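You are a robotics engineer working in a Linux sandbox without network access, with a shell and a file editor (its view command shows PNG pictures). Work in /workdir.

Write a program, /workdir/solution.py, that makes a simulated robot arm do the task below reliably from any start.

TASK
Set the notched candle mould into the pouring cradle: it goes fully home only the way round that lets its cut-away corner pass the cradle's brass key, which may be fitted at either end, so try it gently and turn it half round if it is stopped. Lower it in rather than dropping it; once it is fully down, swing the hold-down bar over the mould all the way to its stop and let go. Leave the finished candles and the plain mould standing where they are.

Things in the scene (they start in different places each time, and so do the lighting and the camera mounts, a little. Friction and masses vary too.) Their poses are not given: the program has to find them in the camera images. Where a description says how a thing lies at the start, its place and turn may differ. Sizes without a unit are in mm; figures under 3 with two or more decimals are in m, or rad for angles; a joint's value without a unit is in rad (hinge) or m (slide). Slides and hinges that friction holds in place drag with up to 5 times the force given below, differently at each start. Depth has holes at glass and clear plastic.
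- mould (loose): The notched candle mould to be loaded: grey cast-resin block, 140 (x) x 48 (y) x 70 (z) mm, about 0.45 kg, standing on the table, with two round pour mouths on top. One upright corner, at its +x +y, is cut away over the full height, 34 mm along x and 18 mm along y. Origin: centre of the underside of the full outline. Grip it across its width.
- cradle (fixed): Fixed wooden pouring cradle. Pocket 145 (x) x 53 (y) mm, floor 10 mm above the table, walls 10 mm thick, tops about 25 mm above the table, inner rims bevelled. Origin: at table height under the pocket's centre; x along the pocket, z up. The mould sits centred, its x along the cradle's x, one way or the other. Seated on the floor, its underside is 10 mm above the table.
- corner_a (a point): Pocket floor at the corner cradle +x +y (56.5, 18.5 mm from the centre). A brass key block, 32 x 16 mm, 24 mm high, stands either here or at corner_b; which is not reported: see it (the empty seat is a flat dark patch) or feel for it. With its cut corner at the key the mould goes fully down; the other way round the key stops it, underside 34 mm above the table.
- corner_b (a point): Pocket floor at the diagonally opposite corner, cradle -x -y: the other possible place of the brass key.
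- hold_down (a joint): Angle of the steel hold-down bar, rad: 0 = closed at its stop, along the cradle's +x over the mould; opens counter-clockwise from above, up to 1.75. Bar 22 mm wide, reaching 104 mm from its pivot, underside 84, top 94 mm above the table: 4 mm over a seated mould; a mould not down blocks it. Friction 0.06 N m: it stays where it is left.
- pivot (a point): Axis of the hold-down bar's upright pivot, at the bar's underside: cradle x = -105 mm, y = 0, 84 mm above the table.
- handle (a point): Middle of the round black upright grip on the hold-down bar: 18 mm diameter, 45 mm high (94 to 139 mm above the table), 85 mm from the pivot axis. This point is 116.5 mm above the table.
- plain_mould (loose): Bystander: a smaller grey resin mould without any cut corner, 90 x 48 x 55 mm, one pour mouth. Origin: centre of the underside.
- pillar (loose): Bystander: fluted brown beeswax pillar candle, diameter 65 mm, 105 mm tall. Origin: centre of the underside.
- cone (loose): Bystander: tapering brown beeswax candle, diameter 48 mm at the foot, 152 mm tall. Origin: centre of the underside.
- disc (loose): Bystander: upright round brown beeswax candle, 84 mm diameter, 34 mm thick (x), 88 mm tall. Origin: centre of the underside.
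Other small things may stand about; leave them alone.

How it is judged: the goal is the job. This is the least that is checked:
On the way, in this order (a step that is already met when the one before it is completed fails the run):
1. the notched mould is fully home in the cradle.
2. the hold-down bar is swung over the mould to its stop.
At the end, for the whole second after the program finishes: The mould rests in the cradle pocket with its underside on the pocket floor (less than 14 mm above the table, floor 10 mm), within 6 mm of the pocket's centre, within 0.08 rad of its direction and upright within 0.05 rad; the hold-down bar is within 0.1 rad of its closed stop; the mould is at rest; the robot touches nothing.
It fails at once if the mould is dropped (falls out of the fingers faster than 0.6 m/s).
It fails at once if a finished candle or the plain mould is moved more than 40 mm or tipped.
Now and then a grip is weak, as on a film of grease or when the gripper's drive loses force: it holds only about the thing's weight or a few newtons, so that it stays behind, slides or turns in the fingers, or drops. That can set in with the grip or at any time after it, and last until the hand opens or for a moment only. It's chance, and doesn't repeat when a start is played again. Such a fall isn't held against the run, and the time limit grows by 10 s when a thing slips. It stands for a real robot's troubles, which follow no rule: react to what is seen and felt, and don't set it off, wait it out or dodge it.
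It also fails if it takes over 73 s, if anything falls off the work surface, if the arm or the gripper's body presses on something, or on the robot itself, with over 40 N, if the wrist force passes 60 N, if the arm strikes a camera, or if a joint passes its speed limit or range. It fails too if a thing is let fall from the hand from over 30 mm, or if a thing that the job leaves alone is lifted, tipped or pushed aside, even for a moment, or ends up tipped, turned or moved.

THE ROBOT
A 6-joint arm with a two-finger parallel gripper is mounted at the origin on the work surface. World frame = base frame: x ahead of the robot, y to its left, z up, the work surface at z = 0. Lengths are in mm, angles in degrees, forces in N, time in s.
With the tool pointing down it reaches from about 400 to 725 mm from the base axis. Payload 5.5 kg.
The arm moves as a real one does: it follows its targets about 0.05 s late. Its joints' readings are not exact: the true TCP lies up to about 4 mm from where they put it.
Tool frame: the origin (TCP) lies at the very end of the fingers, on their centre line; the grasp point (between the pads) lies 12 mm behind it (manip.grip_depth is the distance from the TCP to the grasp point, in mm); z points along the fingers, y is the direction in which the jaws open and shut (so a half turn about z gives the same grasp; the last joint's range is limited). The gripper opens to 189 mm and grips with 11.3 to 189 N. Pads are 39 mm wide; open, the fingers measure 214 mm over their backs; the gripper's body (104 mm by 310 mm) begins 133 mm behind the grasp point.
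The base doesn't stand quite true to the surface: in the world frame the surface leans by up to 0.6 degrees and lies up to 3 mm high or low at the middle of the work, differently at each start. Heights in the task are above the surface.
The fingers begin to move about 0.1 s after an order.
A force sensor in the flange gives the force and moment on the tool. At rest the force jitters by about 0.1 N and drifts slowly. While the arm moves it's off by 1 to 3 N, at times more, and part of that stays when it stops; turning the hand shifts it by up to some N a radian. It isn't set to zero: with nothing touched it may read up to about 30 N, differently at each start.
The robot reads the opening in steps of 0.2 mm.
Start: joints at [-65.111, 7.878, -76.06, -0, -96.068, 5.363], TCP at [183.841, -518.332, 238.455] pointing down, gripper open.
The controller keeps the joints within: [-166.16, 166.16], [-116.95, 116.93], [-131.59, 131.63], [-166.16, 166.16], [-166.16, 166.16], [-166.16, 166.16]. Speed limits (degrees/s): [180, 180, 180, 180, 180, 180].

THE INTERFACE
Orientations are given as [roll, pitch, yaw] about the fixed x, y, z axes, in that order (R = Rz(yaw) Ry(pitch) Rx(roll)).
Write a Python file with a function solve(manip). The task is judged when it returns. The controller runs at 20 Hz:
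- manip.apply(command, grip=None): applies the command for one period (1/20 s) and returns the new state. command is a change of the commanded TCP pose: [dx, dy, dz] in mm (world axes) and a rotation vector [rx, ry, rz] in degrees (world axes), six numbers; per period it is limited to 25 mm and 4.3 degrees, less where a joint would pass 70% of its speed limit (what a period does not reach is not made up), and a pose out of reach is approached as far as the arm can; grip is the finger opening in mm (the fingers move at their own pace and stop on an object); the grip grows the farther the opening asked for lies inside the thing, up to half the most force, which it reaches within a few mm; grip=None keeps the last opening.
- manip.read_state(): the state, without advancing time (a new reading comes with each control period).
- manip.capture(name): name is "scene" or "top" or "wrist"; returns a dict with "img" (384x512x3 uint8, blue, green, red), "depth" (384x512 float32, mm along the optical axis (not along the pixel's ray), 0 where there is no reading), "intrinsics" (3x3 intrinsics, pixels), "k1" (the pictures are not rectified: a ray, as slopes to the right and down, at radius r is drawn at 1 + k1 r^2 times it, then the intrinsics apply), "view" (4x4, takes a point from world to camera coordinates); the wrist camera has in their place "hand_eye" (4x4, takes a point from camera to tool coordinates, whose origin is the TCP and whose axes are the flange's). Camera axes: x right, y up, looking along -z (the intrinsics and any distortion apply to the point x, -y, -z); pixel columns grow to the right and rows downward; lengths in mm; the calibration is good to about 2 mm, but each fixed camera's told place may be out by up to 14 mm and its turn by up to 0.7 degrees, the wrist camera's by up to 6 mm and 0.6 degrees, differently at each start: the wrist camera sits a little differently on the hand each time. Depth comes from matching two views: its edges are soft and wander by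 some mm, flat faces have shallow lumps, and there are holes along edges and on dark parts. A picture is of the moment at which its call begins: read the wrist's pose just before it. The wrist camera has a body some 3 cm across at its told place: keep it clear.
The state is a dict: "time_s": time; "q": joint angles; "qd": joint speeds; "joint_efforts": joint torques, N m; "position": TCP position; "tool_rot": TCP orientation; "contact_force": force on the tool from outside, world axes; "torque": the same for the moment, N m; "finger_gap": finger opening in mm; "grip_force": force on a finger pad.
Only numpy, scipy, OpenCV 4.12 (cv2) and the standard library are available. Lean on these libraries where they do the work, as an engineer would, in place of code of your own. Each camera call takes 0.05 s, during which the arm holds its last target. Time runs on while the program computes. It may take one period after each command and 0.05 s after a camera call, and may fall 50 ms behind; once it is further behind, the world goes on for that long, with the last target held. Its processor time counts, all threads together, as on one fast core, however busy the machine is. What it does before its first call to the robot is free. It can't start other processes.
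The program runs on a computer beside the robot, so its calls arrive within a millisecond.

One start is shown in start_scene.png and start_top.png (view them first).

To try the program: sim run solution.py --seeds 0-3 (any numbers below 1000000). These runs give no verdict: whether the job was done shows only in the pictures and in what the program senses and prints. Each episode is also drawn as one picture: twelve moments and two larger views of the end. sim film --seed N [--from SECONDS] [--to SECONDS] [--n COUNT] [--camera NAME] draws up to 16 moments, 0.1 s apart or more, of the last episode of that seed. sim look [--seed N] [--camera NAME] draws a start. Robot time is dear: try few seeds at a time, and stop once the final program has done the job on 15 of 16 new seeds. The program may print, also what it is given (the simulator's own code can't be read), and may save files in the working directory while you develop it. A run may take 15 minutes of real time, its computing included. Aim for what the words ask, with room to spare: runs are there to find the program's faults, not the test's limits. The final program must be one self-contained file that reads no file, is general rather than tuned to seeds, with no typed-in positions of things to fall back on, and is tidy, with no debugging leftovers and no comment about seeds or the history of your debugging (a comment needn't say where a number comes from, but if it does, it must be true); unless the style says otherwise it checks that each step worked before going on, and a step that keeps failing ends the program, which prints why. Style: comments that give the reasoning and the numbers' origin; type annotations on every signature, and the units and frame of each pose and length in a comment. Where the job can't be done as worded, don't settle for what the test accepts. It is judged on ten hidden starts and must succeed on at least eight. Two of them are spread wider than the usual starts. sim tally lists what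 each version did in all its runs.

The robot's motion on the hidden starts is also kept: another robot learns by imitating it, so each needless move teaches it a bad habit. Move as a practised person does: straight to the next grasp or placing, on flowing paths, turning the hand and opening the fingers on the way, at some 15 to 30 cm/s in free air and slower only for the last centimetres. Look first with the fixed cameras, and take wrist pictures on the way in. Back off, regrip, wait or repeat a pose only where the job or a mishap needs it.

View /workdir/start_scene.png

View /workdir/start_top.png

```bash
cd /workdir; ls -la; sim --help; sim run --help; sim look --help; sim film --help; nproc; python3 -V; python3 -c "import matplotlib"
```

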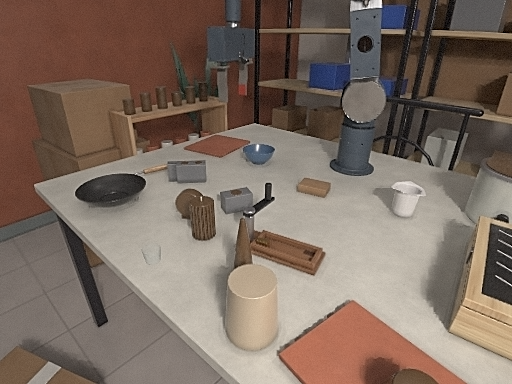

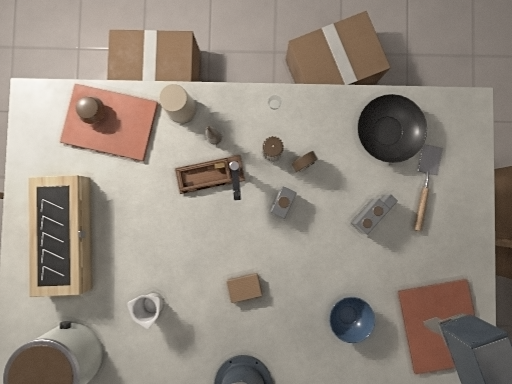

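```text
total 564
drwxr-xr-x  3 agent agent   4096 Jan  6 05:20 .
drwxr-xr-x 23 root  root    4096 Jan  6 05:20 ..
drwxr-xr-x  2 agent agent   4096 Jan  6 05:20 pics
-rw-r--r--  1 agent agent 312188 Jan  1  1970 start_scene.png
-rw-r--r--  1 agent agent 247023 Jan  1  1970 start_top.png
usage: sim [-h] {run,look,film,tally} ...

positional arguments:
  {run,look,film,tally}

options:
  -h, --help            show this help message and exit
usage: sim run [-h] [--seeds SEEDS] [--film] program

positional arguments:
  program

options:
  -h, --help     show this help message and exit
  --seeds SEEDS
  --film
usage: sim look [-h] [--seed SEED] [--camera CAMERA]

options:
  -h, --help       show this help message and exit
  --seed SEED
  --camera CAMERA
usage: sim film [-h] [--seed SEED] [--from START] [--to STOP] [--n N]
                [--camera CAMERA]

options:
  -h, --help       show this help message and exit
  --seed SEED
  --from START
  --to STOP
  --n N
  --camera CAMERA
4
Python 3.13.15
Traceback (most recent call last):
  File "<string>", line 1, in <module>
    import matplotlib
ModuleNotFoundError: No module named 'matplotlib'
```

```bash
cd /workdir; mkdir -p dev data; cat > dev/cap.py <<'E'
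import pickle, numpy as np, os, time
def solve(manip):
    s=manip.read_state()
    d={n:manip.capture(n) for n in ("top","scene","wrist")}
    d['state']=s
    n=len([f for f in os.listdir('/workdir/data') if f.startswith('s')])
    pickle.dump(d,open(f'/workdir/data/s{n}.pkl','wb'))
    if n==0:
        print(s, manip.grip_depth, dir(manip))
        for k in ("top","scene","wrist"):
            print(k,{a:b for a,b in d[k].items() if a not in('img','depth')})
E
sim run dev/cap.py --seeds 0; ls data pics; pwd
```

```text
seed 0: ran (1.45 s)
  peaks (forces smoothed over 0.04 s; joint_speed as a share of its limit): {'wrist_N': 0.05, 'joint_speed': 0.0}
  printed:
    {'time_s': 0.0, 'q': array([-6.51116273e+01,  7.90570973e+00, -7.60763796e+01,  6.73504583e-03,
           -9.60680579e+01,  5.36084256e+00]), 'qd': array([ 0.02233933, -0.0060825 , -0.02871542, -0.02077274, -0.02900505,
           -0.00102923]), 'joint_efforts': array([-1.43813602e-01, -5.36191667e+01,  4.43002293e+01, -2.63967664e+00,
            8.14888715e-02,  1.48386944e-03]), 'position': array([ 183.82292158, -518.17650365,  238.04402143]), 'tool_rot': array([-1.79998017e+02,  5.05535936e-02, -7.04717599e+01]), 'contact_force': array([  4.06784974,   7.12455302, -11.88936442]), 'torque': array([ 0.23636125, -0.02570541,  0.06660484]), 'grip_force': 0.0, 'finger_gap': 188.54999999999998} 11.5 ['Unreachable', '__class__', '__delattr__', '__dict__', '__dir__', '__doc__', '__eq__', '__format__', '__ge__', '__getattribute__', '__getstate__', '__gt__', '__hash__', '__init__', '__init_subclass__', '__le__', '__lt__', '__module__', '__ne__', '__new__', '__reduce__', '__reduce_ex__', '__repr__', '__setattr__', '__sizeof__', '__str__', '__subclasshook__', '__weakref__', 'apply', 'capture', 'grip_depth', 'read_state']
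    top {'intrinsics': array([[378.33033032,   0.        , 256.1572113 ],
           [  0.        , 378.33033032, 189.51720055],
           [  0.        ,   0.        ,   1.        ]]), 'k1': 0.002386318798546688, 'view': array([[-1.30405803e-02, -9.99906848e-01, -4.02966493e-03,
            -3.57633240e+01],
           [ 9.97644373e-01, -1.32822951e-02,  6.72999620e-02,
            -6.19695164e+02],
           [-6.73472161e-02, -3.14254199e-03,  9.97724650e-01,
            -1.19859357e+03],
           [ 0.00000000e+00,  0.00000000e+00,  0.00000000e+00,
             1.00000000e+00]])}
    scene {'intrinsics': array([[303.03579744,   0.        , 256.44803114],
           [  0.        , 303.03579744, 195.28484576],
           [  0.        ,   0.        ,   1.        ]]), 'k1': -0.059804519294836614, 'view': array([[-6.95934695e-01,  7.17858936e-01,  1.88002436e-02,
             4.33349360e+02],
           [-3.23798792e-01, -3.37062264e-01,  8.84049417e-01,
             1.00574322e+02],
           [ 6.40959626e-01,  6.09153165e-01,  4.67015180e-01,
            -1.26862019e+03],
           [ 0.00000000e+00,  0.00000000e+00,  0.00000000e+00,
             1.00000000e+00]])}
    wrist {'intrinsics': array([[373.23999698,   0.        , 256.22216374],
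           [  0.        , 373.23999698, 187.56435182],
           [  0.        ,   0.        ,   1.        ]]), 'k1': -0.009481633702116816, 'hand_eye': array([[ 9.70236569e-06,  9.71089561e-01,  2.38715446e-01,
             8.64737741e+01],
           [ 9.99998392e-01,  4.18647039e-04, -1.74369161e-03,
             2.34423098e+01],
           [-1.79321824e-03,  2.38715079e-01, -9.71087996e-01,
            -2.44315384e+02],
           [ 0.00000000e+00,  0.00000000e+00,  0.00000000e+00,
             1.00000000e+00]])}
1 run
data:
s0.pkl

pics:
/workdir
```

```bash
cd /workdir; sim run dev/cap.py --seeds 1-11 | grep -v peaks; ls data pics; cat > dev/mont.py <<'E'
import pickle,cv2,numpy as np
for cam in('top','scene'):
    im=[pickle.load(open(f'data/s{i}.pkl','rb'))[cam]['img'] for i in range(12)]
    cv2.imwrite(f'dev/m_{cam}.png',np.vstack([np.hstack(im[i:i+3]) for i in range(0,12,3)]))
E
python3 dev/mont.py
```

View /workdir/dev/m_top.png

View /workdir/dev/m_scene.png

```text
seed 1: ran (1.45 s)
seed 2: ran (1.45 s)
seed 3: ran (1.45 s)
seed 4: ran (1.45 s)
seed 5: ran (1.45 s)
seed 6: ran (1.45 s)
seed 7: ran (1.45 s)
seed 8: ran (1.45 s)
seed 9: ran (1.45 s)
seed 10: ran (1.45 s)
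seed 11: ran (1.45 s)
11 run
data:
s0.pkl
s1.pkl
s10.pkl
s11.pkl
s2.pkl
s3.pkl
s4.pkl
s5.pkl
s6.pkl
s7.pkl
s8.pkl
s9.pkl

pics:
```

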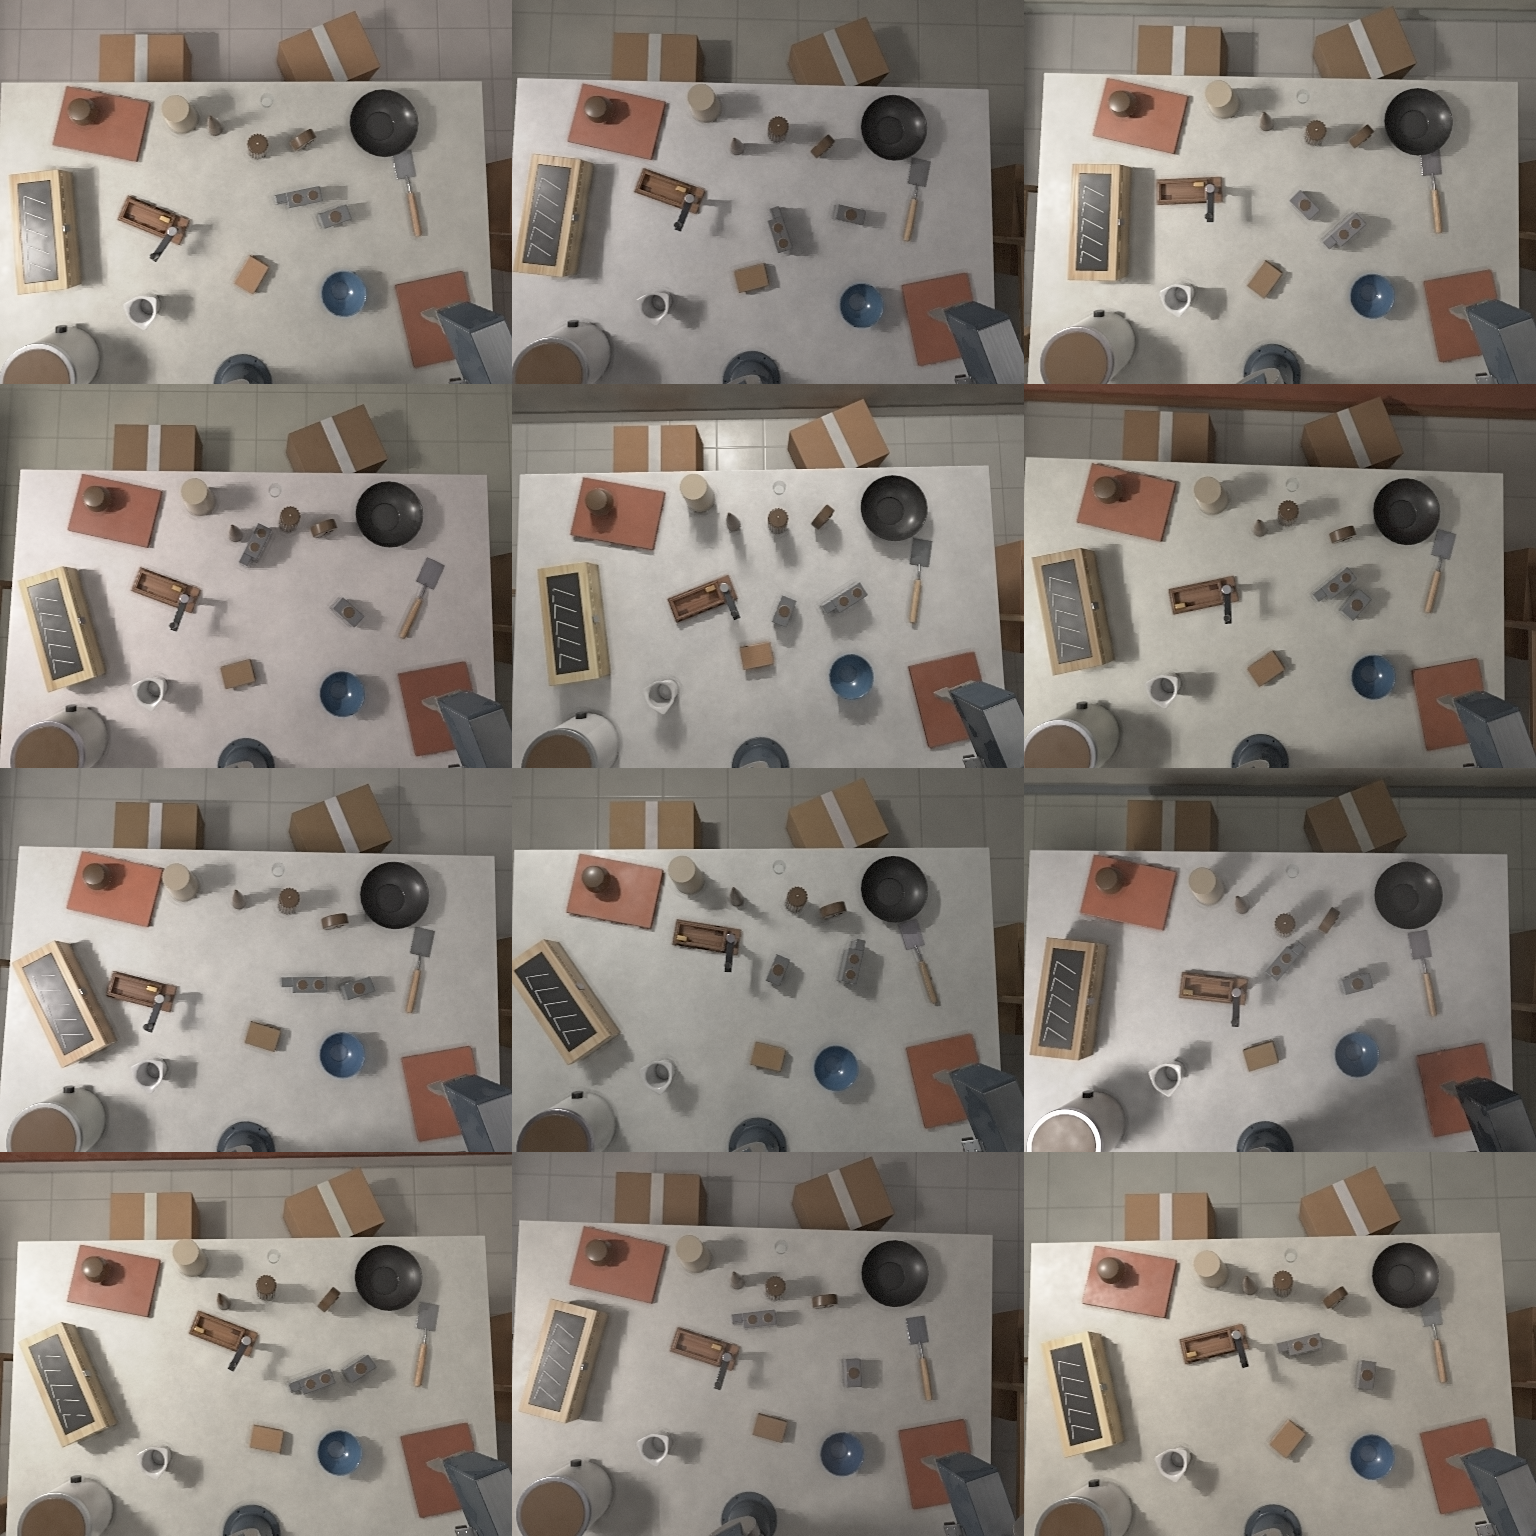

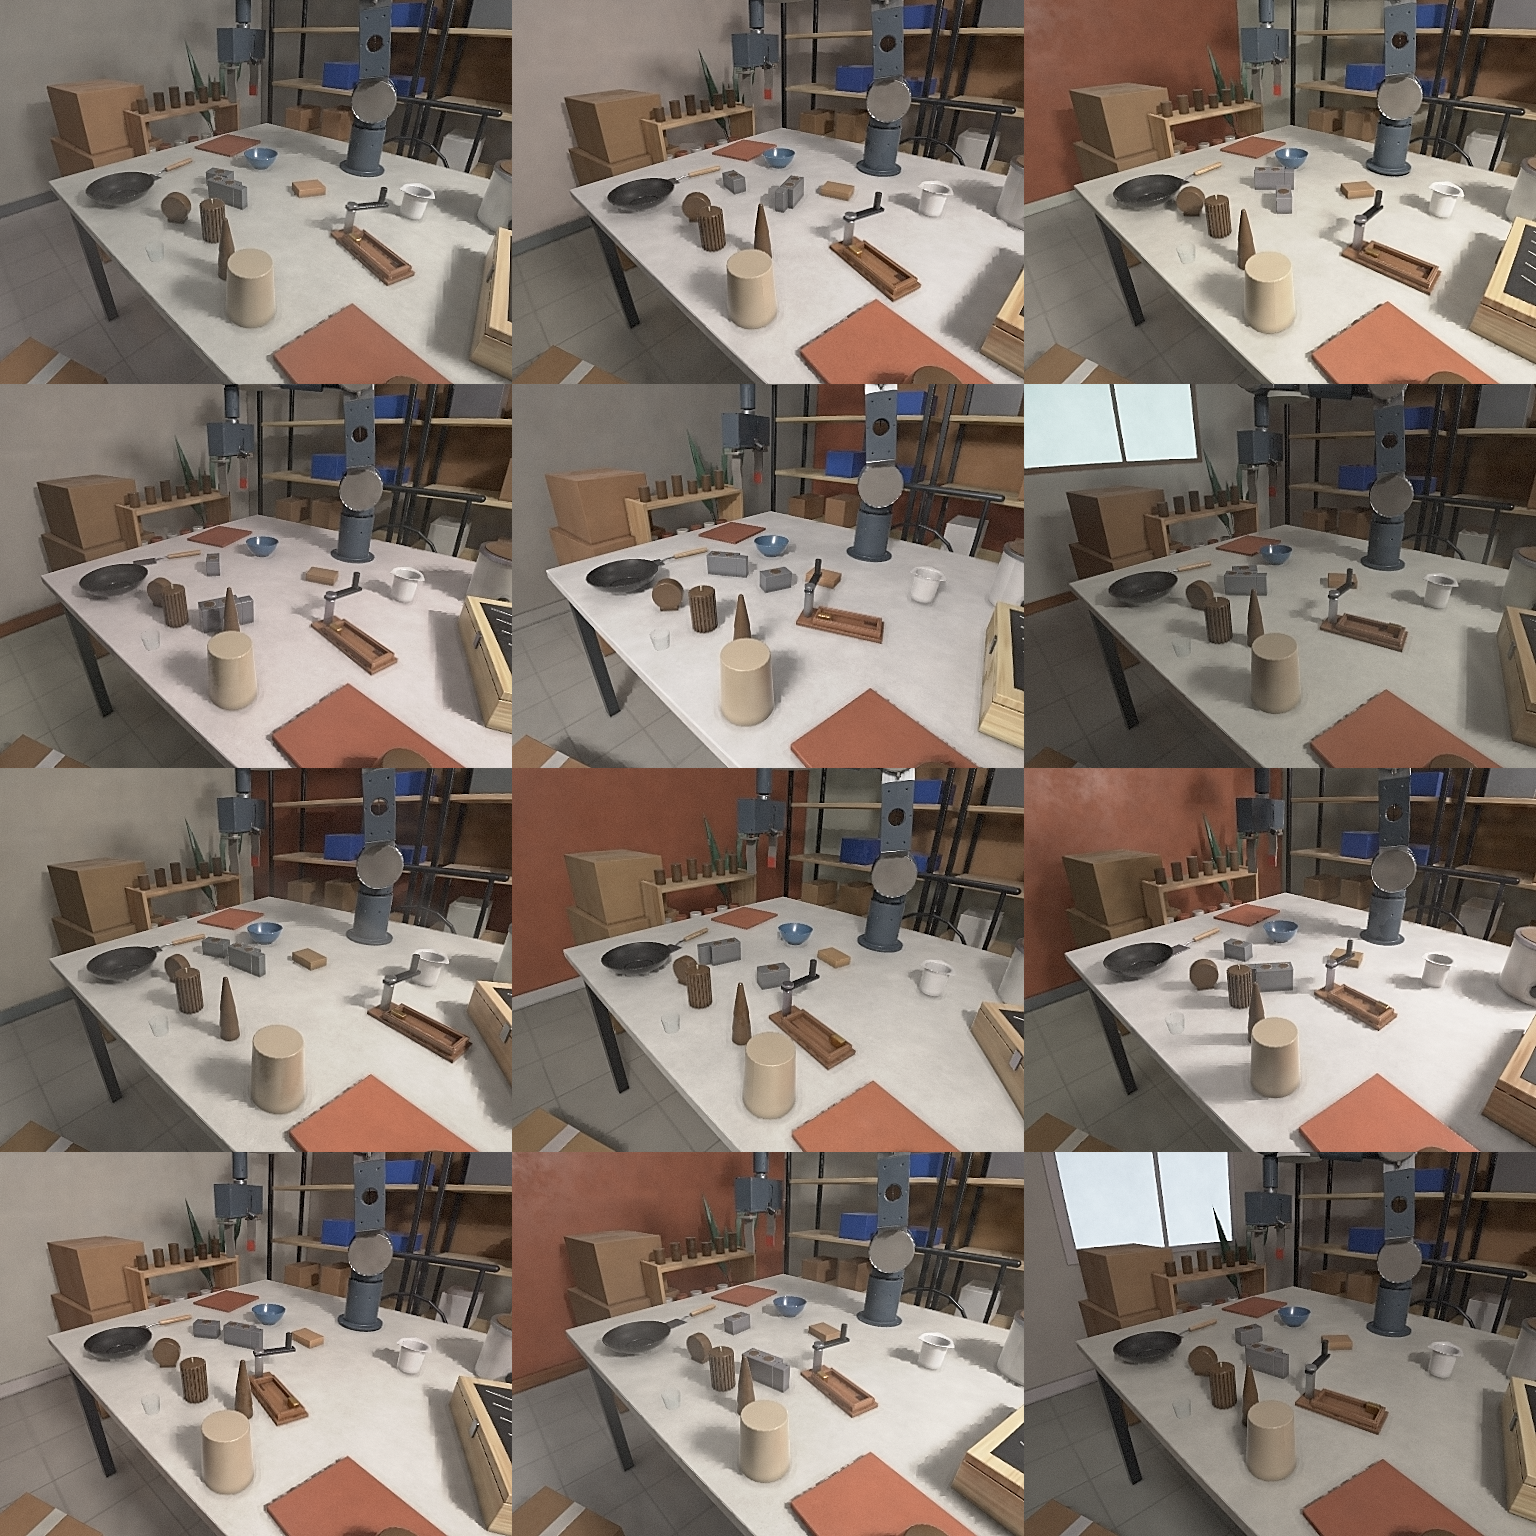

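```bash
cd /workdir; cat > dev/lib.py <<'E'
import pickle,cv2,numpy as np
from scipy.spatial.transform import Rotation as Rot
def T_of(s):
    T=np.eye(4);T[:3,:3]=Rot.from_euler('xyz',s['tool_rot'],degrees=True).as_matrix();T[:3,3]=s['position'];return T
def cloud(c,s=None):
    K=c['intrinsics'];v,u=np.mgrid[:384,:512]
    x=(u-K[0,2])/K[0,0];y=(v-K[1,2])/K[1,1];a,b=x,y
    for _ in range(5):
        f=1+c['k1']*(a*a+b*b);a,b=x/f,y/f
    d=c['depth'];P=np.stack([a*d,-b*d,-d],-1)
    T=np.linalg.inv(c['view']) if 'view' in c else T_of(s)@c['hand_eye']
    return P@T[:3,:3].T+T[:3,3]
def col(z,lo,hi,ok):
    im=cv2.applyColorMap(np.clip((z-lo)/(hi-lo)*255,0,255).astype('u1'),cv2.COLORMAP_TURBO);im[~ok]=0;return im
E
cat > dev/v1.py <<'E'
from lib import *
rows=[]
for i in (0,3,5,8):
    d=pickle.load(open(f'data/s{i}.pkl','rb'));c=d['top'];P=cloud(c)
    sl=np.s_[100:270,100:400]
    rows.append(np.hstack([cv2.resize(a[sl],None,fx=3,fy=3,interpolation=cv2.INTER_NEAREST) for a in (c['img'],col(P[...,2],-15,140,c['depth']>0))]))
cv2.imwrite('dev/a.png',np.vstack(rows))
d=pickle.load(open(f'data/s0.pkl','rb'));c=d['wrist'];P=cloud(c,d['state'])
cv2.imwrite('dev/b.png',np.hstack([c['img'],col(P[...,2],-15,140,c['depth']>0)]))
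E
python3 dev/v1.py
```

View /workdir/dev/a.png

View /workdir/dev/b.png

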